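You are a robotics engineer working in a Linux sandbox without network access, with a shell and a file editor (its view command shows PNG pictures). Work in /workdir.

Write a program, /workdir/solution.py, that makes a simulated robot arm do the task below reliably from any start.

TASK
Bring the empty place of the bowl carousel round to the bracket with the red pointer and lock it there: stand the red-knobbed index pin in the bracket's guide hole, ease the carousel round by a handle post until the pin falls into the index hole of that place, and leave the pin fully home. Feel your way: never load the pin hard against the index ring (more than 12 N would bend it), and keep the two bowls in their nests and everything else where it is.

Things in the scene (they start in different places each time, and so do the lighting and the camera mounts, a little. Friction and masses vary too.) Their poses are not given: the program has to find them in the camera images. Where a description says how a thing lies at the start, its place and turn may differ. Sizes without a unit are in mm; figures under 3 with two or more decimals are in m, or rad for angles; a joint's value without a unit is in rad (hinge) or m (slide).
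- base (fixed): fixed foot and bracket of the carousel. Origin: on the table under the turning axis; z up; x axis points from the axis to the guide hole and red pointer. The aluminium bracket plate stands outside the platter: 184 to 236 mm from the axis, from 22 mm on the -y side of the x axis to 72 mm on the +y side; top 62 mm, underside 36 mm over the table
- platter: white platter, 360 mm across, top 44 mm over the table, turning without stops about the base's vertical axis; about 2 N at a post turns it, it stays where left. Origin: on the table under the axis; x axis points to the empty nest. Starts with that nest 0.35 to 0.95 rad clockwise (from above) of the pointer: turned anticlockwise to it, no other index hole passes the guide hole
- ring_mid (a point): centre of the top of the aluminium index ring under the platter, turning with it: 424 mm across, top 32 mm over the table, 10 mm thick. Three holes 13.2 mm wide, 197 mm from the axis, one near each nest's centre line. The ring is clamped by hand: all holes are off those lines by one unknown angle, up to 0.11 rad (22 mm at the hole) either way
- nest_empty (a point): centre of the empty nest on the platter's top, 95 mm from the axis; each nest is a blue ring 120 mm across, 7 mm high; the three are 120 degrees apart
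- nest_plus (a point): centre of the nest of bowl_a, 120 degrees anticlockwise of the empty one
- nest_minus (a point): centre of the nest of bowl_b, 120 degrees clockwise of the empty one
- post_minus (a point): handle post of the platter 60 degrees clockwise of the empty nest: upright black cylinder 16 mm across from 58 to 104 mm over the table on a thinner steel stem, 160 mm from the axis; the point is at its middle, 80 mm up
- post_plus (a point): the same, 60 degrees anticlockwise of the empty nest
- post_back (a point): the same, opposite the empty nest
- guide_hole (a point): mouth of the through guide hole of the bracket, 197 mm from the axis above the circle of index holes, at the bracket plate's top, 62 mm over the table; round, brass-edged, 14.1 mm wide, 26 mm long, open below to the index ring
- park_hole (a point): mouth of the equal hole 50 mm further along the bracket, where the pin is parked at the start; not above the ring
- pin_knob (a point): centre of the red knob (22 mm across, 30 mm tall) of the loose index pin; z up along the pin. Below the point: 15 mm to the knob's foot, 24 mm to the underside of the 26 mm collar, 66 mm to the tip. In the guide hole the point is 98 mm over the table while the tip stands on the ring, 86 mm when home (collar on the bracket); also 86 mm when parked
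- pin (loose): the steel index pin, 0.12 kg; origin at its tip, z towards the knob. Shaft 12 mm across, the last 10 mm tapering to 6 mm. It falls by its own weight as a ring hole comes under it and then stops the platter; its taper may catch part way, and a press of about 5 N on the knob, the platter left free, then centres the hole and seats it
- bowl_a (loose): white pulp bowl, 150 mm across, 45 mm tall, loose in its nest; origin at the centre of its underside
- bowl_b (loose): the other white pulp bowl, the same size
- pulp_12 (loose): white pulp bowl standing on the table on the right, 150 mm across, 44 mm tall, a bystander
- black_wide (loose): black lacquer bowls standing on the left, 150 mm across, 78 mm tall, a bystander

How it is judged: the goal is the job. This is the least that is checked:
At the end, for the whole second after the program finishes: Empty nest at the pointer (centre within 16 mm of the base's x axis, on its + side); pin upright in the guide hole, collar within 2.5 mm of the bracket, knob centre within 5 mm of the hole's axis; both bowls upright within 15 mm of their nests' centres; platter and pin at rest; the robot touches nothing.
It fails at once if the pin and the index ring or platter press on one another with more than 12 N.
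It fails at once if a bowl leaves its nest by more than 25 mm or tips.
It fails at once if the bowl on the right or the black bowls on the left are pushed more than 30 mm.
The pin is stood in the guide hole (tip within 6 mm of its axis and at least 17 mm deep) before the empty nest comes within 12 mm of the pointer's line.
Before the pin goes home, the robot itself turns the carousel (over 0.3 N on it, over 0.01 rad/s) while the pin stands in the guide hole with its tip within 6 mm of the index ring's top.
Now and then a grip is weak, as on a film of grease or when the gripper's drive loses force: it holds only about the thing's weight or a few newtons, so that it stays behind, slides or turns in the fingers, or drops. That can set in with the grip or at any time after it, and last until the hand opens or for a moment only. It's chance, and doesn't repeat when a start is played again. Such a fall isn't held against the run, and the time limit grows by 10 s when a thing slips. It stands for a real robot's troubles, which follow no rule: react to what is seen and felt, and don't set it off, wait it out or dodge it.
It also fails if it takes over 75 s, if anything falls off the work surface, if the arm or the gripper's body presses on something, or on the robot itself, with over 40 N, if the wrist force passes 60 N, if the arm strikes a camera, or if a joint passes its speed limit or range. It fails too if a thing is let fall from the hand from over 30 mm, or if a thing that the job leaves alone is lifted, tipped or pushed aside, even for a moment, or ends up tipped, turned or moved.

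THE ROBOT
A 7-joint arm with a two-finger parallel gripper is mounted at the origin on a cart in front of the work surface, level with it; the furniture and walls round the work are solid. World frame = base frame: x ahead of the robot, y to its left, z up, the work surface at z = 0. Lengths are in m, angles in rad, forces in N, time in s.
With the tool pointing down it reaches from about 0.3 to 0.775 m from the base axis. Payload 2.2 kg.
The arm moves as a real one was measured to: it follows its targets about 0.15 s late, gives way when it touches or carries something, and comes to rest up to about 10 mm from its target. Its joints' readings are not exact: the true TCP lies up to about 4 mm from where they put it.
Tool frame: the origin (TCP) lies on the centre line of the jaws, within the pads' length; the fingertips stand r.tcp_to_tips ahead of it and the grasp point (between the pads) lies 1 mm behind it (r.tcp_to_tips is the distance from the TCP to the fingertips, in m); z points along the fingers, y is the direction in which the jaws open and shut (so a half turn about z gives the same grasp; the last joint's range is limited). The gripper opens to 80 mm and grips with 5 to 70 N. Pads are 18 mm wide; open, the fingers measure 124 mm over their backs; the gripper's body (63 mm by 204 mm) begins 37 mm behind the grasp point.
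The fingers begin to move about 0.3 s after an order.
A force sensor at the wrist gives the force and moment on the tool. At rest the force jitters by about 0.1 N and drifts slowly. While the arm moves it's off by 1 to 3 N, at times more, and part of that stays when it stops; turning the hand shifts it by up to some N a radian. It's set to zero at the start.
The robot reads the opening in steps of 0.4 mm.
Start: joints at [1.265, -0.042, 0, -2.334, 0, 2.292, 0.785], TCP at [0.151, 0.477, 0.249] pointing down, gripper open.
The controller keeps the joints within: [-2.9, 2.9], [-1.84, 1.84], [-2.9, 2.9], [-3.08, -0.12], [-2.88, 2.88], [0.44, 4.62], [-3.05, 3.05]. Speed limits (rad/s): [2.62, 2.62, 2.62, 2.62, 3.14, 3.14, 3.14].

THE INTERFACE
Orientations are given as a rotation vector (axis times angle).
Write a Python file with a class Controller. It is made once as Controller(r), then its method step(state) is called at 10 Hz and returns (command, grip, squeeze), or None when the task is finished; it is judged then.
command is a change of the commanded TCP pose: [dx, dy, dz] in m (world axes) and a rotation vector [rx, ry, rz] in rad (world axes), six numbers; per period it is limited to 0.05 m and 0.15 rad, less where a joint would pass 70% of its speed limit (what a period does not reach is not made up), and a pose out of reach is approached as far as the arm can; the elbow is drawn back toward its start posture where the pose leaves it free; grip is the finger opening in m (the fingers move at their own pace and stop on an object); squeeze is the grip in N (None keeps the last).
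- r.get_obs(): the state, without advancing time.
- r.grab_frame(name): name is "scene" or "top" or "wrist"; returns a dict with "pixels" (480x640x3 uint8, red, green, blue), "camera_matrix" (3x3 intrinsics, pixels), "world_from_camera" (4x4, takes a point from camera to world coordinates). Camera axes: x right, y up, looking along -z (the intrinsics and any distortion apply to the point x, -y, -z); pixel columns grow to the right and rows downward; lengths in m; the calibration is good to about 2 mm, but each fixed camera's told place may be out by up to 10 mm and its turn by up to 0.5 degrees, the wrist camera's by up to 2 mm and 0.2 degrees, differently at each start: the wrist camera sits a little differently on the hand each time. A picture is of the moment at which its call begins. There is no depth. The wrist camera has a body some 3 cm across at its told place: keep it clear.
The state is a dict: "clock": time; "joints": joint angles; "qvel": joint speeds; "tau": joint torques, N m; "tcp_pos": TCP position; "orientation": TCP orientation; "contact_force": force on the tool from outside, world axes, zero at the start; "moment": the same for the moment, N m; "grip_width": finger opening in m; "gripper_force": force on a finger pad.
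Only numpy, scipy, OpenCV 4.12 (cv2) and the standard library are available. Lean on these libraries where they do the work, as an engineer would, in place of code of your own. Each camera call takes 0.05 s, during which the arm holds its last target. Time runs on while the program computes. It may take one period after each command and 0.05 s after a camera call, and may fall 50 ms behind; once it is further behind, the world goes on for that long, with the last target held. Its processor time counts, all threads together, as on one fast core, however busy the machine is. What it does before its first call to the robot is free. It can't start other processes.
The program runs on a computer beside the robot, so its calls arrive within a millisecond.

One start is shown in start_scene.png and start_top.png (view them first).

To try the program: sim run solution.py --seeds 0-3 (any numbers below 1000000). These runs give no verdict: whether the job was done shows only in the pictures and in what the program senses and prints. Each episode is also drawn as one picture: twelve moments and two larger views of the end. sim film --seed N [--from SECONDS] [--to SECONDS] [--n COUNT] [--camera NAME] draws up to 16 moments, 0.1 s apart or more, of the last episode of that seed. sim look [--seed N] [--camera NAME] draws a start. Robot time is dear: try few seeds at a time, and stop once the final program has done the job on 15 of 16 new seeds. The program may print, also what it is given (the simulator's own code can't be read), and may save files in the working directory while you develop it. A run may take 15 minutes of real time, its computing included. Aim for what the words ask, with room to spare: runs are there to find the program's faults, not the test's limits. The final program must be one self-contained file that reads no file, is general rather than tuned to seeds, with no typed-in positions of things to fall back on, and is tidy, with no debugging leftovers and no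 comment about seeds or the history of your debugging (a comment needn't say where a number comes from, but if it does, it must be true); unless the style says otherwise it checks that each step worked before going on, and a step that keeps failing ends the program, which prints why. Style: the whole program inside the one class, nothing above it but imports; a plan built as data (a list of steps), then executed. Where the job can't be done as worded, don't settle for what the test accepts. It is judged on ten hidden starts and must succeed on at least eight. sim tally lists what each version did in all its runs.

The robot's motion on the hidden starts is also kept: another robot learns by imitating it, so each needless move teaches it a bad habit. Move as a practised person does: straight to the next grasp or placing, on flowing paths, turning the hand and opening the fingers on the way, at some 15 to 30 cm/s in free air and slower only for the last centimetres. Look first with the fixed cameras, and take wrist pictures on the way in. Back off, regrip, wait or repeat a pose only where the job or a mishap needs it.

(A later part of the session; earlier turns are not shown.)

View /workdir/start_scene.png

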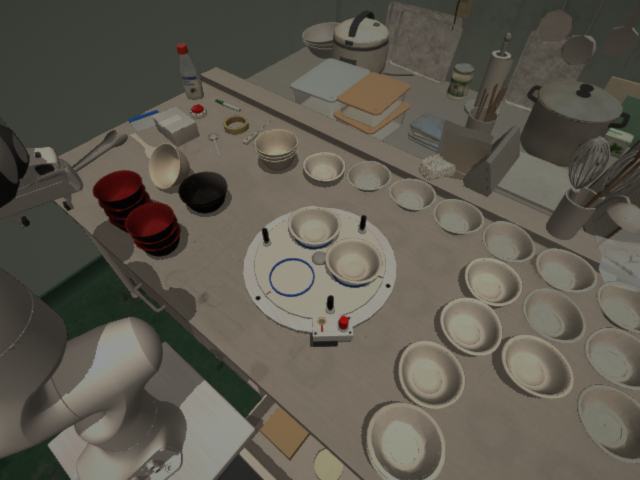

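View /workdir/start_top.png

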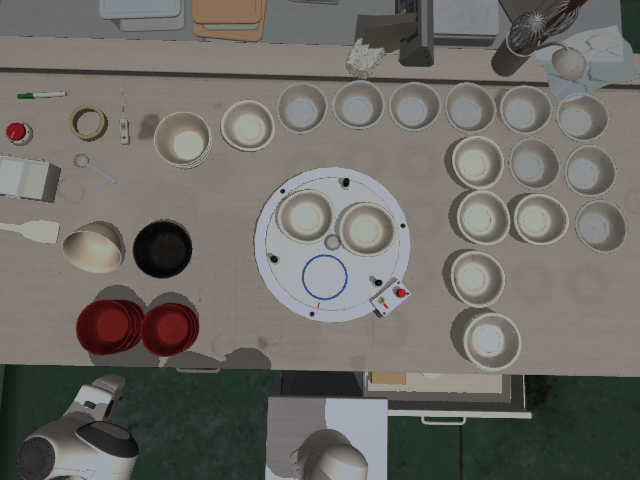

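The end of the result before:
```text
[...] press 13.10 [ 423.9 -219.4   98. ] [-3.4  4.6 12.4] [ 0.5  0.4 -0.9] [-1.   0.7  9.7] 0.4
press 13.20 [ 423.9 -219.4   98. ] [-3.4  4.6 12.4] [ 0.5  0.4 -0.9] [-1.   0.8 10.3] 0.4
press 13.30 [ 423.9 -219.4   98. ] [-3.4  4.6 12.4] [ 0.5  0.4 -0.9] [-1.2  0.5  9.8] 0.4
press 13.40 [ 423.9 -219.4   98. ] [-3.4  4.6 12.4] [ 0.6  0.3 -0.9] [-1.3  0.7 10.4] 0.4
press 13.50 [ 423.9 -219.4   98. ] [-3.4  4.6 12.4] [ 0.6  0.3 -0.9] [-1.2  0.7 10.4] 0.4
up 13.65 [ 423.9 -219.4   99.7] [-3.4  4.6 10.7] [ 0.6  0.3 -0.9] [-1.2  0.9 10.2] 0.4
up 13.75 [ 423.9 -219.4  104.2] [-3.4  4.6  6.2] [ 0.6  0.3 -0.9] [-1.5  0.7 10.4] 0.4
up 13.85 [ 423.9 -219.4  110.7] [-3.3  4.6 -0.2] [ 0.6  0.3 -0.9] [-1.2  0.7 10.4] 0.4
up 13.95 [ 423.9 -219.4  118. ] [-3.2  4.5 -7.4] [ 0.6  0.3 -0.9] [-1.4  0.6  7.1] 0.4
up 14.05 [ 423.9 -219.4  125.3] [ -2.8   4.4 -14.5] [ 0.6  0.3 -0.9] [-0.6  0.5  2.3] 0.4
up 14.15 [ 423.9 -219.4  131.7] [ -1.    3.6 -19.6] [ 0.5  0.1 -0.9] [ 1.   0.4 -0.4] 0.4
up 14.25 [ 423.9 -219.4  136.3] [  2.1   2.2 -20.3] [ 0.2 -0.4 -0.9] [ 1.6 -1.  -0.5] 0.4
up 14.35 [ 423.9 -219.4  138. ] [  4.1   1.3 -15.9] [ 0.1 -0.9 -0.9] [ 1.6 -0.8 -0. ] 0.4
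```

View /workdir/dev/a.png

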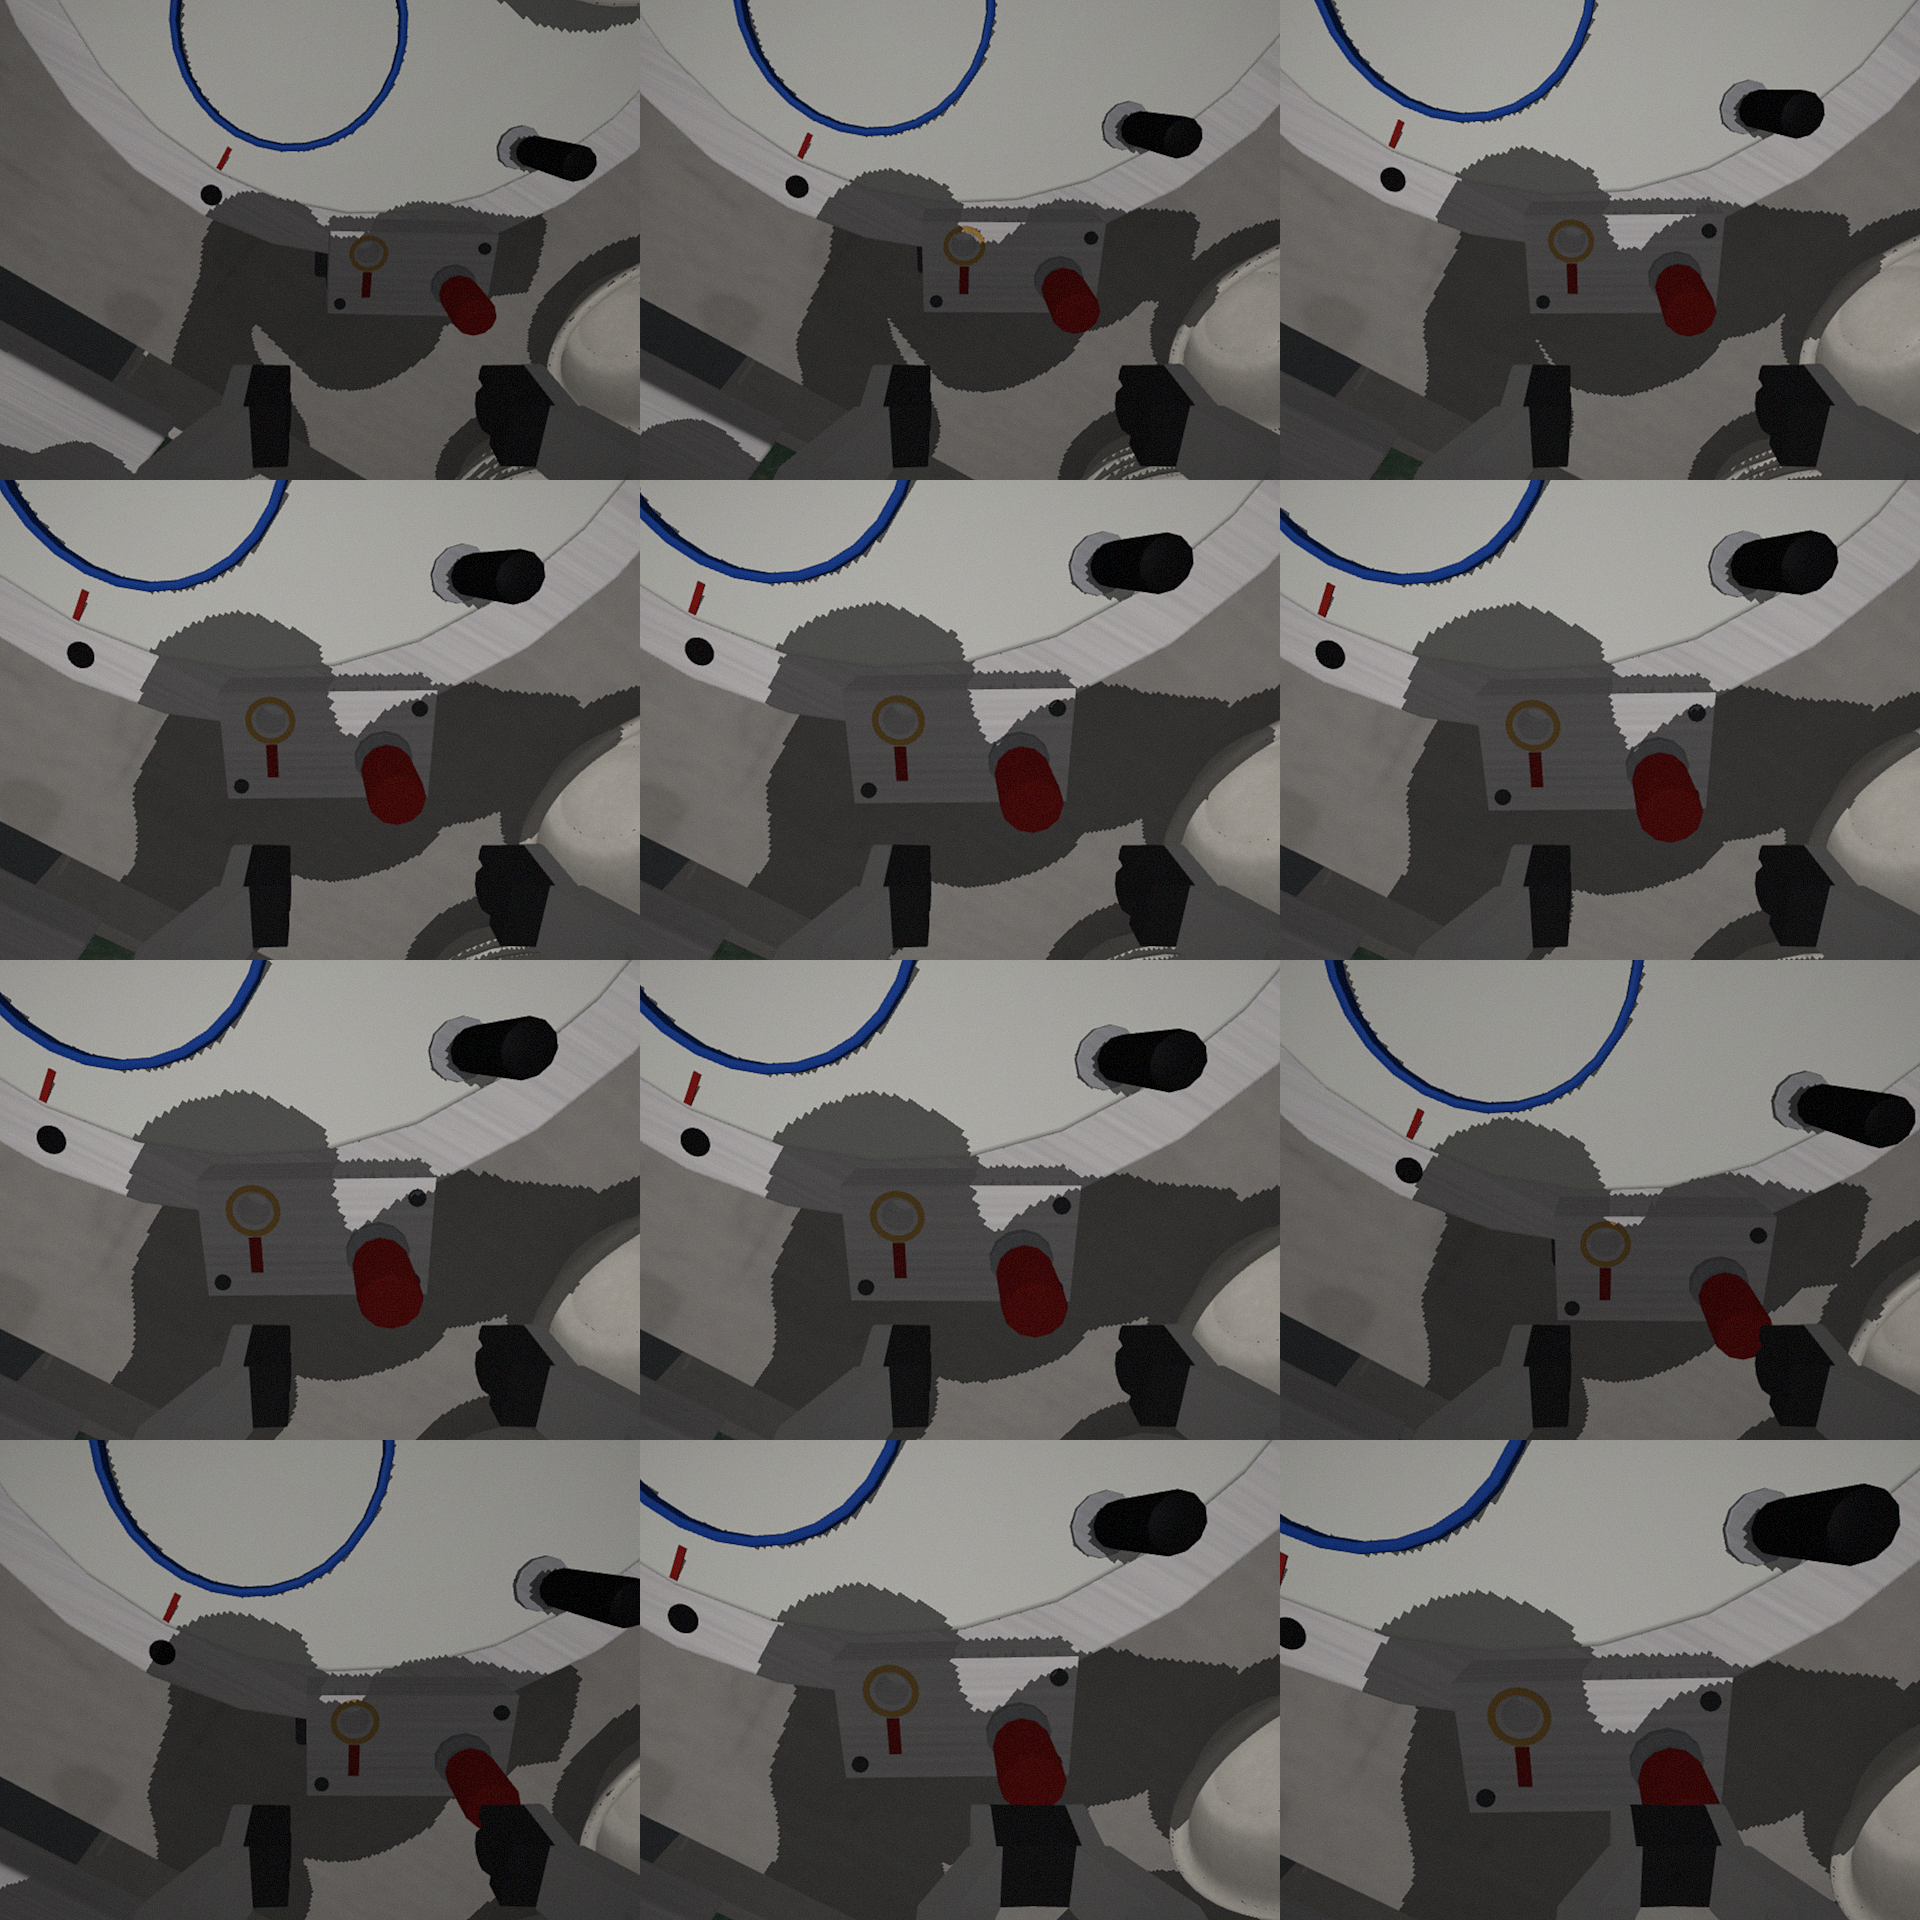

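```bash
cd /workdir; cat > dev/kin.py <<'E'
import numpy as np
from scipy.spatial.transform import Rotation as R
DH=[(0,.333,0),(0,0,-np.pi/2),(0,.316,np.pi/2),(.0825,0,np.pi/2),(-.0825,.384,-np.pi/2),(0,0,np.pi/2),(.088,0,np.pi/2)]
def fk(q,L=0.2104):
    T=np.eye(4);Z=[];O=[]
    for (a,d,al),t in zip(DH,q):
        ca,sa,ct,st=np.cos(al),np.sin(al),np.cos(t),np.sin(t)
        T=T@np.array([[ct,-st,0,a],[st*ca,ct*ca,-sa,-d*sa],[st*sa,ct*sa,ca,d*ca],[0,0,0,1]])
        Z.append(T[:3,2]);O.append(T[:3,3])
    p=T[:3,3]+L*T[:3,2];Z=np.array(Z);O=np.array(O)
    return p,T[:3,:3]@R.from_euler('z',-np.pi/4).as_matrix(),np.vstack([np.cross(Z,p-O).T,Z.T])
E
cat > dev/id.py <<'E'
import pickle,sys;sys.path.insert(0,'dev')
from kin import *
np.set_printoptions(precision=1,suppress=True,linewidth=200)
log,fr=pickle.load(open('dev/ex1.pkl','rb'))
for i in (0,30,60,100):
    s=log[i][1];p,Rm,J=fk(s['joints']);print((p-s['tcp_pos'])*1e3,(R.from_matrix(Rm)*R.from_rotvec(s['orientation']).inv()).as_rotvec()*1e3)
q0=log[0][1]['joints'];qc=q0.copy()
for t,s,r in log:
    Rn=R.from_euler('z',r[3])*R.from_euler('x',np.pi)
    for k in range(5):
        p,Rm,J=fk(qc);e=np.r_[r[:3]-p,(Rn*R.from_matrix(Rm).inv()).as_rotvec()];Jp=np.linalg.pinv(J)
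        qc=qc+Jp@e+(np.eye(7)-Jp@J)@(q0-qc)*.02
    print(t,'%.2f'%s['clock'],(s['joints'])*57.3,(qc-s['joints'])*1e3,s['qvel']*1e3)
E
python3 dev/id.py
```

```text
[0.  0.  0.8] [0. 0. 0.]
[ 0.  -0.   0.8] [ 0. -0.  0.]
[-0.  -0.   0.8] [-0. -0.  0.]
[ 0.  -0.   0.8] [ 0. -0.  0.]
go 0.00 [  72.5   -2.4    0.  -133.9    0.   131.3   45. ] [ -2.8  -8.5  -2.8 -12.6  -0.2   6.6  -1.7] [-3.3 -1.6 -2.6  0.1  1.6  5.1  0.4]
go 0.10 [  72.5   -2.4    0.  -133.9    0.   131.3   45. ] [-10.9 -33.5 -11.2 -40.6  -1.1   9.6  -6.8] [-0.5 -1.2 -1.4  1.2 -5.5  1.8 -0.2]
go 0.25 [  72.5   -2.4   -0.1 -134.1    0.   131.3   45. ] [-24.5 -72.9 -22.6 -81.4  -3.9  13.4 -15.2] [ -6.8   2.8 -32.4 -29.8  -1.2   2.2  -1.4]
go 0.35 [  72.3   -2.6   -0.5 -134.5   -0.   131.3   45. ] [ -41.  -122.4  -36.6 -128.8  -10.1   16.2  -26.9] [ -62.1  -64.3  -87.1 -132.8    0.2   -1.6   -0.3]
go 0.50 [  71.4   -4.1   -1.5 -136.5   -0.   131.3   44.7] [ -50.9 -158.1  -44.7 -155.9  -21.7   16.6  -37.1] [-123.4 -250.7 -111.1 -266.8    1.1    4.9  -70.9]
go 0.60 [  70.6   -5.8   -2.2 -138.3   -0.   131.3   44.3] [ -71.3 -195.8  -63.2 -187.6  -40.4   12.9  -48.3] [-171.1 -379.2 -164.2 -403.9   -8.6    2.2 -105.6]
go 0.75 [  68.6   -9.8   -4.  -142.4   -0.4  131.3   42.9] [ -81.9 -198.5  -69.5 -178.7  -60.6    4.5  -48.8] [-223.  -481.9 -188.1 -459.4  -53.1    2.2 -166.1]
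go 0.85 [  67.2  -12.7   -5.2 -145.2   -1.   131.3   42.1] [-112.4 -220.4  -92.  -187.7  -85.6   -8.5  -65. ] [-293.7 -528.8 -240.8 -521.7 -164.9   -3.9 -143.6]
go 1.00 [  64.   -17.5   -7.8 -149.9   -2.6  131.3   40.2] [-122.3 -201.2  -95.5 -153.5  -99.8  -24.5  -69.2] [-358.  -544.1 -263.1 -477.2 -148.     1.7 -244.9]
go 1.10 [  61.7  -20.6   -9.3 -152.5   -3.9  131.1   39. ] [-157.5 -201.2 -121.  -142.2 -125.6  -36.1  -93.2] [-457.9 -544.1 -310.9 -460.  -293.8  -96.1 -225.3]
go 1.25 [  56.9  -25.3  -12.5 -156.2   -6.5  130.3   36.2] [-152.  -155.6 -121.9  -97.5 -128.4  -33.9  -95.7] [-518.5 -500.4 -326.2 -362.7 -227.1  -56.3 -357.3]
go 1.35 [  53.8  -28.   -14.4 -158.1   -8.2  129.7   34.3] [-174.5 -124.9 -149.5  -70.5 -145.6  -29.5 -120.3] [-618.8 -430.7 -359.3 -293.3 -374.7 -119.2 -339.7]
go 1.50 [  47.8  -31.2  -18.  -160.2  -11.4  129.    30.4] [-139.1  -63.8 -147.7  -26.2 -131.9  -13.6 -110.9] [-617.2 -299.6 -362.7 -180.  -250.4  -20.3 -460. ]
go 1.60 [  44.3  -32.5  -20.1 -160.9  -13.1  128.8   28.1] [-136.5  -16.3 -174.2    7.2 -133.7    0.6 -128.1] [-646.4 -165.5 -403.9  -87.  -363.5  -13.3 -429.5]
go 1.75 [  38.5  -33.1  -24.  -161.1  -15.9  128.8   23.6] [ -79.    32.3 -168.8   39.1 -106.2   19.2 -107.5] [-562.1   -9.5 -374.     2.5 -190.5   -1.9 -490.4]
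go 1.85 [  35.5  -33.1  -26.1 -160.9  -17.2  128.8   21.1] [ -56.5   81.2 -194.1   71.6  -93.5   42.9 -119.4] [-519.9    7.6 -402.2   65.5 -242.8   -1.8 -442.9]
go 2.00 [  31.   -32.3  -29.8 -159.7  -18.7  129.    16.7] [   5.   124.  -190.6   87.9  -63.    67.2  -97.4] [-407.2  144.1 -348.9  154.5  -55.7   71.7 -476.8]
go 2.10 [  28.9  -31.   -31.7 -158.7  -18.8  129.8   14.1] [  37.9  161.2 -217.6  108.1  -42.5   81.3 -108.1] [-370.4  325.3 -336.7  210.2   -3.9  221.6 -467.8]
go 2.25 [  25.9  -27.2  -34.7 -156.5  -18.8  132.     9.8] [  95.7  157.  -223.1  104.4  -11.3   74.5  -90.8] [-260.6  471.  -277.5  249.4    0.2  220.7 -413.6]
go 2.35 [  24.6  -24.4  -36.2 -155.   -18.8  133.4    7.6] [ 130.2  171.7 -252.5  111.2   32.2   80.3 -114. ] [-209.   525.5 -271.   277.4   81.6  277.1 -401.4]
go 2.50 [  22.9  -19.6  -38.5 -152.4  -16.9  135.6    3.5] [ 177.6  153.1 -264.1   94.6   60.1   71.6 -108. ] [-158.6  525.  -190.4  270.4  259.3  201.2 -431.2]
go 2.60 [  22.   -16.6  -39.4 -150.9  -15.1  136.9    1. ] [ 207.9  169.  -289.6   92.7  102.3   78.1 -136.8] [-149.5  528.9 -161.1  258.7  390.3  241.1 -479.8]
go 2.75 [  20.6  -12.   -40.7 -148.7  -11.5  138.8   -3.4] [ 239.6  156.4 -293.9   73.7  127.2   69.5 -139. ] [-141.1  492.6  -88.4  220.2  364.4  172.1 -429.7]
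go 2.85 [  19.8   -9.2  -41.  -147.6   -9.1  139.9   -5.9] [ 243.1  174.5 -290.7   69.6  177.8   71.  -175.2] [-162.5  477.9  -29.4  197.4  468.2  202.7 -462.1]
go 3.00 [  18.2   -5.1  -41.1 -145.9   -5.1  141.5   -9.9] [ 239.5  158.7 -267.6   54.3  189.3   58.7 -173.3] [-149.5  422.8    0.5  159.1  361.3  141.3 -371.7]
go 3.10 [  17.4   -2.9  -41.1 -145.1   -2.9  142.4  -12.1] [ 210.2  161.2 -231.6   49.3  211.1   56.7 -187.7] [-149.7  385.9   10.4  137.4  415.1  165.8 -400.7]
go 3.25 [  15.7    0.3  -40.5 -144.1    0.4  143.7  -15.3] [ 194.8  136.8 -202.4   37.8  195.7   46.8 -168.2] [-193.2  314.3  110.1   99.3  283.4  114.9 -278. ]
go 3.35 [  14.5    1.9  -39.6 -143.6    2.   144.4  -16.8] [ 174.   129.7 -179.4   32.9  195.1   46.5 -167.8] [-241.2  274.5  187.7   73.6  293.2  130.9 -267. ]
go 3.50 [  12.3    4.1  -37.9 -143.1    4.2  145.5  -18.9] [ 175.8  106.3 -175.5   25.7  174.5   38.  -148.7] [-225.5  214.7  179.1   50.   178.4   98.9 -172.7]
go 3.60 [  11.     5.2  -36.8 -142.9    5.2  146.1  -19.9] [ 167.6   96.4 -165.6   22.2  166.6   36.3 -142.1] [-243.3  169.7  215.4   33.2  168.5  111.4 -162.9]
go 3.75 [   8.9    6.5  -34.9 -142.7    6.4  147.   -21. ] [ 179.1   77.9 -173.7   19.   148.5   27.2 -125. ] [-204.2  117.9  175.    20.3   85.6   77.2  -94.2]
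go 3.85 [   7.7    7.1  -33.9 -142.6    6.8  147.4  -21.5] [ 180.1   67.4 -173.9   17.3  136.7   22.7 -114.6] [-207.9   81.8  195.7    8.1   58.7   71.7  -68.4]
hold 4.00 [   6.     7.6  -32.2 -142.6    7.1  147.9  -21.9] [ 195.8   55.3 -188.4   16.3  124.5   14.9 -102.9] [-169.2   39.2  154.7    3.4   10.8   37.7  -18.9]
hold 4.10 [   5.     7.7  -31.3 -142.5    7.1  148.1  -21.9] [ 199.1   50.6 -191.6   15.5  118.2   13.   -97.8] [-170.9   12.6  167.5    5.7   -1.4   17.6    1.9]
hold 4.20 [   4.     7.7  -30.3 -142.5    7.1  148.1  -21.9] [ 205.1   48.5 -198.    14.7  112.9   12.5  -94. ] [-179.2    4.3  177.5    8.9    0.6    7.7    0.8]
hold 4.30 [   3.     7.7  -29.3 -142.5    7.1  148.2  -21.9] [ 213.1   46.8 -206.3   13.7  108.3   12.5  -90.7] [-183.    -1.1  177.3    8.9   -3.5    7.5    2.3]
hold 4.40 [   2.     7.7  -28.3 -142.4    7.1  148.2  -21.9] [ 222.2   45.4 -215.5   12.8  104.4   12.5  -87.9] [-178.2   -2.   173.2    5.2    2.5    5.7    0.3]
hold 4.55 [   0.6    7.7  -26.9 -142.4    7.1  148.2  -21.9] [ 238.9   44.1 -231.8   11.9  101.    12.1  -85.5] [-129.9    1.2  123.2    7.7   -1.9    2.4    1. ]
hold 4.65 [  -0.2    7.7  -26.2 -142.4    7.1  148.2  -21.9] [ 245.    43.1 -237.9   11.4   98.1   12.1  -83.4] [-132.9   -1.6  133.4    5.6   -0.8    2.3   -0.4]
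hold 4.75 [  -1.     7.7  -25.4 -142.3    7.1  148.3  -21.9] [ 253.2   42.2 -246.4   10.9   95.5   12.   -81.6] [-149.9   -1.6  145.2    1.8    1.2    7.3   -1.9]
hold 4.85 [  -1.8    7.7  -24.6 -142.3    7.1  148.3  -21.9] [ 263.1   41.4 -256.3   10.4   93.3   11.8  -80. ] [-147.9    1.1  150.8    6.1    3.2    0.2   -1. ]
hold 4.95 [  -2.7    7.7  -23.7 -142.3    7.1  148.3  -21.9] [ 273.5   40.7 -266.7    9.9   91.4   11.6  -78.6] [-148.9    1.4  146.7    2.7   -1.1    6.1   -1.4]
side 5.10 [  -3.9    7.7  -22.6 -142.2    7.   148.3  -21.9] [ 295.7   33.1 -285.5    3.8   82.6   11.6  -68.3] [-107.9    3.2  107.7    0.3  -10.7    4.1    1.5]
side 5.20 [  -4.5    7.7  -22.  -142.2    6.9  148.4  -21.9] [ 318.4   13.8 -300.3  -10.6   62.    11.9  -43. ] [-111.    -1.2  112.5    4.1  -27.6   -5.3    4.2]
side 5.30 [  -5.1    7.7  -21.3 -142.2    6.7  148.4  -21.9] [ 348.2  -13.4 -320.7  -29.9   33.6   11.7   -6.6] [-103.6    2.3  128.7   -1.   -47.     0.9   -2.7]
side 5.40 [  -5.6    7.7  -20.5 -142.2    6.3  148.4  -21.7] [ 379.   -44.8 -344.5  -51.3    2.1   10.3   32.9] [-65.3  -5.4 140.8  -1.1 -89.9  -0.4 103. ]
side 5.55 [  -5.9    7.3  -19.3 -142.6    5.4  148.4  -20.2] [ 405.4  -69.1 -375.7  -65.   -20.4    7.6   52.2] [  -3.3  -93.3  111.9  -80.4 -104.8   -1.   173.7]
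side 5.65 [  -5.9    6.5  -18.6 -143.3    4.7  148.4  -19.1] [ 425.   -83.9 -395.9  -70.8  -43.4    4.1   72.3] [  -7.3 -174.1  123.4 -148.9 -141.5    1.1  229.8]
side 5.75 [  -5.9    5.3  -17.8 -144.3    3.8  148.4  -17.6] [ 440.7  -82.6 -417.9  -65.   -53.4    0.9   75.8] [  -6.8 -244.7  156.4 -197.7 -155.6    0.1  266.8]
side 5.85 [  -6.     3.8  -16.9 -145.4    2.9  148.4  -16.1] [ 452.4  -64.6 -441.7  -49.1  -48.4   -0.5   60.5] [ -15.  -257.9  157.  -197.3 -138.2    0.   247.9]
side 6.00 [  -6.3    1.9  -15.8 -146.9    2.1  148.4  -14.5] [ 465.4  -31.1 -470.1  -23.4  -32.9   -0.5   32.1] [ -41.6 -167.4   87.3 -124.8  -61.7    0.1  104.9]
side 6.10 [  -6.6    1.2  -15.3 -147.4    1.8  148.4  -14.1] [ 479.4  -18.8 -485.6  -14.1  -28.2   -0.5   25.3] [-79.4 -79.7  75.3 -68.3 -31.7   0.7  38.5]
side 6.20 [  -7.1    1.   -14.9 -147.6    1.7  148.4  -14. ] [ 495.1  -14.2 -500.4  -10.2  -26.3   -0.5   23.5] [-91.5 -14.9  81.6 -11.5  -6.4  -0.1   1.4]
side 6.30 [  -7.6    0.9  -14.4 -147.7    1.7  148.4  -14. ] [ 510.6  -13.9 -514.9   -9.6  -26.    -0.5   23.4] [-88.   -1.   80.5  -1.    0.2   1.8   1.8]
side 6.40 [  -8.1    0.9  -13.9 -147.7    1.7  148.4  -14. ] [ 524.8  -13.9 -529.    -9.5  -26.    -0.5   23.3] [-83.   -4.   82.4  -0.6   0.   -1.6   0.8]
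side 6.50 [  -8.6    0.9  -13.4 -147.7    1.7  148.4  -14. ] [ 537.8  -13.9 -542.4   -9.5  -25.9   -0.5   23.1] [-76.7  -0.8  81.    0.   -0.    2.1   0.7]
side 6.60 [  -9.     0.9  -13.  -147.7    1.7  148.4  -14. ] [ 550.2  -13.8 -554.8   -9.5  -25.9   -0.5   23. ] [-75.4  -0.7  78.5   0.4  -0.9   1.9  -1.8]
side 6.70 [  -9.5    0.9  -12.6 -147.7    1.7  148.4  -14. ] [ 561.9  -13.8 -566.5   -9.5  -25.9   -0.5   23. ] [-73.6   1.1  72.4  -1.5  -2.    1.9   0.6]
slow 6.85 [ -10.1    0.9  -12.  -147.7    1.7  148.4  -14. ] [ 575.3  -10.8 -580.4   -6.8  -21.8   -1.1   18.9] [-54.   -0.9  52.3   0.7   1.6   1.8   0.2]
slow 6.95 [ -10.4    0.9  -11.7 -147.7    1.7  148.4  -14. ] [ 583.2   -7.8 -588.9   -4.   -17.7   -1.8   14.7] [-54.6   0.2  55.8   0.2   0.8  -0.1   0.7]
slow 7.05 [ -10.7    0.9  -11.4 -147.7    1.7  148.4  -14. ] [ 591.2   -4.8 -597.2   -1.3  -13.6   -2.5   10.6] [-66.8   1.8  58.6   1.8   2.1  -0.6   0.4]
slow 7.15 [ -11.1    0.9  -11.  -147.7    1.7  148.4  -14. ] [ 599.4   -1.8 -605.     1.5   -9.5   -3.2    6.4] [-71.2  -2.4  56.8  -0.9  -1.4  -0.9  -0.5]
slow 7.25 [ -11.5    0.9  -10.7 -147.7    1.7  148.4  -14. ] [ 607.3    1.3 -612.2    4.3   -5.3   -3.9    2.2] [-68.2   3.2  56.7   0.3  -2.4  -0.2  -1.5]
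slow 7.35 [ -11.9    0.9  -10.4 -147.7    1.7  148.4  -14. ] [ 614.5    4.3 -618.9    7.    -1.2   -4.6   -2. ] [-66.3  -1.6  50.2   0.3   0.7   1.8  -2.8]
slow 7.45 [ -12.2    0.9  -10.1 -147.7    1.7  148.4  -14. ] [ 621.     7.3 -625.1    9.3    2.9   -5.4   -6.1] [-60.1   0.2  51.5  11.5   0.3  -0.4   0.3]
slow 7.55 [ -12.6    0.9   -9.8 -147.6    1.7  148.4  -14. ] [ 626.9   10.4 -630.6   10.9    7.    -6.1  -10.2] [-61.    0.9  48.9  15.    0.5   0.6   1.1]
slow 7.65 [ -13.     0.9   -9.5 -147.5    1.7  148.4  -14. ] [ 632.4   13.4 -635.7   12.3   11.1   -6.9  -14.3] [-59.7  -1.5  49.2  16.    2.2  -0.4   1.2]
slow 7.75 [ -13.3    0.9   -9.2 -147.4    1.7  148.4  -14. ] [ 637.3   16.5 -640.2   13.8   15.1   -7.6  -18.4] [-55.2   1.7  43.6  11.   -0.4   3.   -0.3]
slow 7.85 [ -13.6    0.9   -9.  -147.4    1.7  148.4  -14. ] [ 641.8   19.5 -644.3   15.3   19.1   -8.4  -22.4] [-55.5   2.8  47.9  13.5   0.7  -0.9   1.6]
slow 7.95 [ -13.9    0.9   -8.7 -147.3    1.7  148.4  -14. ] [ 645.9   22.5 -648.    16.9   23.1   -9.2  -26.5] [-56.9   2.   42.3  13.3   2.1   0.   -0.6]
slow 8.05 [ -14.2    0.9   -8.5 -147.2    1.7  148.4  -14. ] [ 649.5   25.5 -651.3   18.4   27.   -10.   -30.4] [-50.8   0.2  39.8  11.1  -1.    2.1   0.8]
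slow 8.15 [ -14.5    0.9   -8.2 -147.1    1.7  148.4  -14. ] [ 652.8   28.4 -654.2   20.    30.8  -10.8  -34.3] [-47.9   0.   39.2  12.7  -1.1   0.5   0. ]
slow 8.25 [ -14.8    0.9   -8.  -147.1    1.7  148.4  -14. ] [ 655.7   31.4 -656.8   21.5   34.6  -11.7  -38.2] [-50.4  -2.2  37.5  10.5   3.4  -0.4  -0.1]
back 8.35 [ -15.1    0.9   -7.8 -147.     1.7  148.4  -14. ] [ 656.6   38.3 -658.7   23.    44.    -9.7  -48.1] [-49.6  -1.7  40.6  13.8   0.1   1.4   1.9]
back 8.45 [ -15.4    0.9   -7.6 -146.9    1.7  148.4  -14. ] [ 651.7   56.6 -658.1   29.1   68.8   -5.   -74.2] [-49.7   0.8  35.3  11.4  -1.   -0.3   1.6]
back 8.55 [ -15.7    1.    -7.4 -146.9    1.7  148.4  -14. ] [ 640.5   81.7 -652.5   39.   103.3    1.  -110.5] [-51.8  13.8  25.   12.7  -0.9   1.5   0.1]
back 8.65 [ -16.1    1.2   -7.3 -146.7    1.7  148.4  -14. ] [ 624.2  106.2 -639.9   49.7  140.9    6.8 -149.6] [-75.5  67.7   3.5  41.4  -0.4  -0.7 -36.5]
back 8.75 [ -16.6    1.8   -7.3 -146.4    1.7  148.4  -14.5] [ 606.8  123.  -621.8   57.1  175.4   11.9 -179.8] [-116.   140.6    1.1   87.6   -1.3   -0.4 -106.8]
back 8.85 [ -17.4    2.8   -7.3 -145.7    1.7  148.4  -15.2] [ 592.   128.6 -602.3   58.6  202.    15.8 -197.4] [-137.8  196.     1.7  126.2    0.9    1.1 -138.4]
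back 8.95 [ -18.1    4.    -7.3 -144.9    1.7  148.4  -16. ] [ 581.9  122.2 -584.7   53.7  217.7   17.4 -202.2] [-134.8  220.7   -2.4  143.9    0.9   37.4 -139.7]
back 9.05 [ -18.8    5.2   -7.3 -144.1    1.7  148.7  -16.7] [ 578.7  104.5 -572.    43.   220.2   13.6 -193.7] [-110.2  213.2    1.3  135.5   -1.6   57.5 -122.4]
back 9.15 [ -19.4    6.4   -7.3 -143.4    1.7  149.   -17.3] [ 578.9   83.4 -563.2   30.5  215.8    8.8 -180.1] [-78.3 172.6  -2.  109.2   0.9  41.6 -85. ]
back 9.25 [ -19.7    7.1   -7.3 -142.9    1.7  149.2  -17.7] [ 576.9   68.4 -556.4   21.4  212.     6.3 -171.1] [-50.2  96.6  19.2  67.    0.1  15.6 -33.5]
back 9.35 [ -19.9    7.5   -7.1 -142.6    1.7  149.2  -17.8] [ 573.7   61.4 -553.    16.6  208.7    6.3 -167.3] [-32.9  24.5  40.1  26.9  -1.4  -1.6  -0.3]
back 9.45 [ -20.1    7.5   -6.8 -142.6    1.7  149.2  -17.8] [ 570.2   59.8 -551.3   15.3  205.9    6.7 -165.2] [-27.   -0.2  41.4   4.6   0.6   3.8  -2.1]
back 9.55 [ -20.3    7.5   -6.6 -142.6    1.7  149.2  -17.8] [ 567.7   59.  -549.8   15.   203.4    7.  -163.4] [-32.4   3.4  31.5  -0.5  -0.1  -3.7  -0.2]
back 9.65 [ -20.5    7.5   -6.4 -142.6    1.7  149.2  -17.8] [ 566.5   58.2 -548.7   14.9  201.2    7.2 -161.9] [-35.3   2.   33.2   1.1  -0.5  -1.2  -2.8]
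press 9.80 [ -20.8    7.5   -6.2 -142.6    1.7  149.2  -17.8] [ 566.    60.6 -547.1   14.9  203.2    9.6 -163.3] [-27.9  -1.9  30.   -3.7   0.1   3.3   0.9]
press 9.90 [ -20.9    7.5   -6.  -142.6    1.7  149.2  -17.8] [ 563.1   63.  -543.8   14.9  205.2   12.  -164.8] [-27.4   1.3  26.6  -1.5   0.9   3.1   3.5]
press 10.00 [ -21.1    7.5   -5.8 -142.6    1.7  149.2  -17.8] [ 560.7   65.4 -541.1   15.   207.3   14.4 -166.3] [-30.4  -3.1  30.3   2.9  -0.4  -1.7  -0.3]
press 10.10 [ -21.3    7.5   -5.7 -142.6    1.7  149.2  -17.8] [ 558.7   67.4 -538.6   15.   209.5   16.8 -167.8] [-31.6   8.3  30.7  -1.2  -1.7  -0.5   0.6]
press 10.20 [ -21.4    7.6   -5.5 -142.6    1.7  149.3  -17.8] [ 556.9   68.3 -536.3   15.1  211.7   18.1 -169.3] [-31.8  20.6  29.4   2.2  -1.5  15.2  -0.4]
press 10.30 [ -21.6    7.8   -5.3 -142.6    1.7  149.4  -17.8] [ 555.2   68.  -534.1   15.2  213.9   18.1 -170.9] [-29.3  29.9  30.8  -1.6   0.6  27.8  -0.2]
press 10.40 [ -21.8    7.9   -5.2 -142.6    1.7  149.6  -17.8] [ 553.4   67.5 -531.9   15.3  216.1   17.6 -172.5] [-28.5  29.7  28.6   0.6   1.7  29.5  -1.2]
press 10.50 [ -21.9    8.1   -5.  -142.6    1.7  149.7  -17.8] [ 551.6   67.1 -529.7   15.4  218.4   17.1 -174.1] [-24.5  28.8  27.4  -1.   -3.6  24.2  -0.2]
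press 10.60 [ -22.1    8.3   -4.8 -142.6    1.7  149.9  -17.8] [ 549.8   67.  -527.5   15.5  220.7   16.9 -175.8] [-23.9  24.5  28.1  -0.4   0.6  25.5   4.1]
press 10.70 [ -22.2    8.4   -4.7 -142.6    1.7  150.   -17.8] [ 548.    67.1 -525.2   15.6  222.9   16.7 -177.4] [-25.9  25.2  26.3   1.3   1.   24.7   0.2]
press 10.80 [ -22.4    8.5   -4.6 -142.6    1.7  150.2  -17.8] [ 546.2   67.2 -522.9   15.7  225.2   16.6 -179. ] [-24.4  26.5  24.8   0.5  -2.1  21.6  -1.1]
press 10.90 [ -22.5    8.7   -4.4 -142.6    1.7  150.3  -17.8] [ 544.3   67.2 -520.6   15.9  227.5   16.5 -180.6] [-23.9  22.8  24.1  -2.    1.1  26.9  -1.3]
press 11.00 [ -22.6    8.8   -4.3 -142.6    1.7  150.5  -17.8] [ 542.4   67.1 -518.2   16.   229.7   16.2 -182.2] [-24.5  23.6  25.2  -0.3  -1.2  26.6   1. ]
press 11.10 [ -22.8    9.    -4.2 -142.6    1.7  150.6  -17.8] [ 540.5   67.1 -515.8   16.2  232.    16.  -183.9] [-23.4  25.2  23.2   4.2   4.8  23.8   2.8]
press 11.20 [ -22.9    9.1   -4.  -142.6    1.7  150.8  -17.8] [ 538.5   67.1 -513.4   16.4  234.2   15.7 -185.5] [-19.4  23.6  17.9  -0.    0.1  21.8  -0.8]
press 11.30 [ -23.     9.3   -3.9 -142.6    1.7  150.9  -17.8] [ 536.5   67.1 -510.9   16.5  236.5   15.5 -187.1] [-22.1  27.   20.8  -0.7   0.2  26.5   0.3]
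press 11.40 [ -23.1    9.4   -3.8 -142.6    1.7  151.   -17.8] [ 534.4   67.  -508.3   16.7  238.7   15.3 -188.6] [-19.8  24.3  17.5  -0.8   1.   27.4  -0.5]
press 11.50 [ -23.2    9.6   -3.7 -142.6    1.7  151.2  -17.8] [ 532.3   67.  -505.7   16.9  240.9   15.  -190.2] [-19.4  24.3  17.8   2.4   1.9  26.5  -1.1]
press 11.60 [ -23.3    9.7   -3.6 -142.6    1.7  151.3  -17.8] [ 530.1   67.  -503.1   17.1  243.1   14.8 -191.8] [-16.3  26.2  17.8  -0.7   0.6  27.2   2.9]
press 11.70 [ -23.4    9.8   -3.5 -142.6    1.7  151.5  -17.8] [ 527.8   67.  -500.4   17.3  245.2   14.5 -193.4] [-16.7  23.5  16.1  -0.3   0.1  25.4  -1.8]
press 11.80 [ -23.5   10.    -3.4 -142.6    1.7  151.6  -17.8] [ 525.5   66.9 -497.6   17.6  247.4   14.3 -194.9] [-15.5  27.1  16.2  -1.8   3.5  25.6  -1.3]
press 11.90 [ -23.6   10.1   -3.3 -142.6    1.7  151.8  -17.8] [ 523.2   66.9 -494.9   17.8  249.5   14.  -196.4] [-19.2  25.6  16.3   2.5   2.1  26.5   2. ]
press 12.00 [ -23.7   10.3   -3.2 -142.6    1.7  151.9  -17.8] [ 520.8   66.8 -492.    18.   251.6   13.7 -197.9] [-14.8  25.4  16.1   3.   -1.1  25.4  -3.3]
press 12.10 [ -23.8   10.4   -3.1 -142.6    1.7  152.1  -17.8] [ 518.4   66.8 -489.1   18.3  253.7   13.5 -199.4] [-16.8  27.4  12.    1.9   0.8  27.3  -2.3]
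press 12.20 [ -23.9   10.6   -3.1 -142.6    1.7  152.2  -17.8] [ 515.9   66.8 -486.2   18.5  255.7   13.2 -200.9] [-13.6  25.6  13.9   0.5  -2.9  28.2  -1.9]
press 12.30 [ -24.    10.6   -3.  -142.6    1.7  152.4  -17.8] [ 513.3   68.3 -483.2   18.7  257.7   13.1 -202.4] [-10.8   2.4   9.6  -0.8  -1.7  10.   -0.7]
press 12.40 [ -24.    10.6   -2.9 -142.6    1.7  152.4  -17.8] [ 510.7   70.7 -480.1   19.   259.7   14.8 -203.8] [-14.5   0.7  11.3  -0.5  -2.6   9.1   1.7]
press 12.50 [ -24.1   10.7   -2.8 -142.6    1.7  152.5  -17.8] [ 508.1   73.  -477.    19.3  261.7   16.  -205.2] [-14.7   4.   12.6  -0.5   0.3  12.2  -0.3]
press 12.60 [ -24.2   10.7   -2.8 -142.6    1.7  152.5  -17.8] [ 505.4   75.2 -473.8   19.5  263.6   17.2 -206.6] [-14.1   1.4  11.    1.7  -0.9   5.5  -3.2]
press 12.70 [ -24.3   10.7   -2.7 -142.6    1.7  152.6  -17.8] [ 502.7   77.6 -470.6   19.8  265.5   18.8 -208. ] [-12.9   3.6  13.8   1.8   2.1   8.6   1.2]
press 12.80 [ -24.3   10.7   -2.6 -142.6    1.7  152.6  -17.8] [ 499.9   79.7 -467.3   20.1  267.4   20.  -209.3] [-8.6  2.  14.1  1.  -2.9 15.2 -1.4]
press 12.90 [ -24.4   10.7   -2.6 -142.6    1.7  152.7  -17.8] [ 497.1   82.2 -464.    20.5  269.2   21.8 -210.7] [-10.1   0.9  11.    2.5  -0.6  -2.1   0.9]
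press 13.00 [ -24.4   10.7   -2.5 -142.6    1.7  152.7  -17.8] [ 496.    81.7 -463.    20.4  267.8   21.8 -209.7] [-11.6   1.6   8.8  -0.5   1.1   6.4  -1.3]
press 13.10 [ -24.5   10.7   -2.5 -142.6    1.7  152.7  -17.8] [ 495.1   81.4 -462.2   20.3  266.6   21.7 -208.8] [-10.4  -1.1   9.2   0.4  -0.5   3.3  -0.6]
press 13.20 [ -24.6   10.7   -2.4 -142.6    1.7  152.7  -17.8] [ 494.4   81.1 -461.6   20.3  265.5   21.9 -208. ] [-10.3   4.3  11.5   0.2  -1.4  -1.9  -3.8]
press 13.30 [ -24.6   10.7   -2.3 -142.6    1.7  152.7  -17.8] [ 493.8   80.9 -461.1   20.2  264.6   22.  -207.3] [-13.9   0.1   7.7   2.6   1.2  -0.1   2.4]
press 13.40 [ -24.7   10.7   -2.3 -142.6    1.7  152.7  -17.8] [ 493.3   80.7 -460.6   20.2  263.8   22.1 -206.7] [-6.7  0.3  5.8  0.9  0.4  0.7 -1. ]
press 13.50 [ -24.7   10.7   -2.3 -142.6    1.7  152.7  -17.8] [ 493.    80.5 -460.3   20.1  263.    22.1 -206.3] [-6.4 -0.8  9.3 -1.9 -1.7  0.8 -0.9]
up 13.65 [ -24.8   10.7   -2.2 -142.6    1.7  152.7  -17.8] [ 496.    75.5 -464.4   19.4  257.    18.5 -201.9] [-6.8 -4.9  5.  -0.5 -1.5 -2.7  0. ]
up 13.75 [ -24.8   10.7   -2.2 -142.6    1.7  152.7  -17.8] [ 503.7   62.5 -474.8   17.9  242.3    8.8 -191.4] [-5.7  0.2  5.1  0.4 -3.4 -1.9 -2.2]
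up 13.85 [ -24.8   10.7   -2.1 -142.6    1.7  152.7  -17.8] [ 515.5   44.5 -490.1   16.1  222.2   -5.2 -176.9] [-7.7  1.   6.6  1.1 -0.9 -2.6  1.8]
up 13.95 [ -24.9   10.7   -2.1 -142.5    1.7  152.7  -17.8] [ 529.6   23.8 -508.3   14.2  199.5  -21.6 -160.7] [-5.   0.5  7.5  5.  -1.1  1.2 -1.9]
up 14.05 [ -24.9   10.7   -2.1 -142.5    1.7  152.7  -17.8] [ 544.5    3.3 -527.1   12.4  177.1  -38.3 -144.7] [-3.4 -0.3  1.5 17.   1.7 -0.4 -0.3]
up 14.15 [ -24.9   10.7   -2.  -142.3    1.7  152.7  -17.8] [ 558.8  -14.2 -544.8    8.4  158.   -53.2 -131. ] [ -0.4 -14.9   4.6  53.5   2.1  -0.   -3.3]
up 14.25 [ -24.9   10.4   -2.  -142.     1.7  152.7  -17.8] [ 571.3  -21.6 -559.6    3.9  145.2  -63.9 -122. ] [ -5.8 -91.1   5.2  24.6  -1.2  -2.7  -0.6]
up 14.35 [ -25.     9.7   -2.  -141.9    1.7  152.4  -17.8] [ 581.1  -13.  -569.9    2.7  142.   -62.6 -119.6] [  -4.4 -157.2   -0.6   -0.5   -1.3 -105.3    1. ]
```

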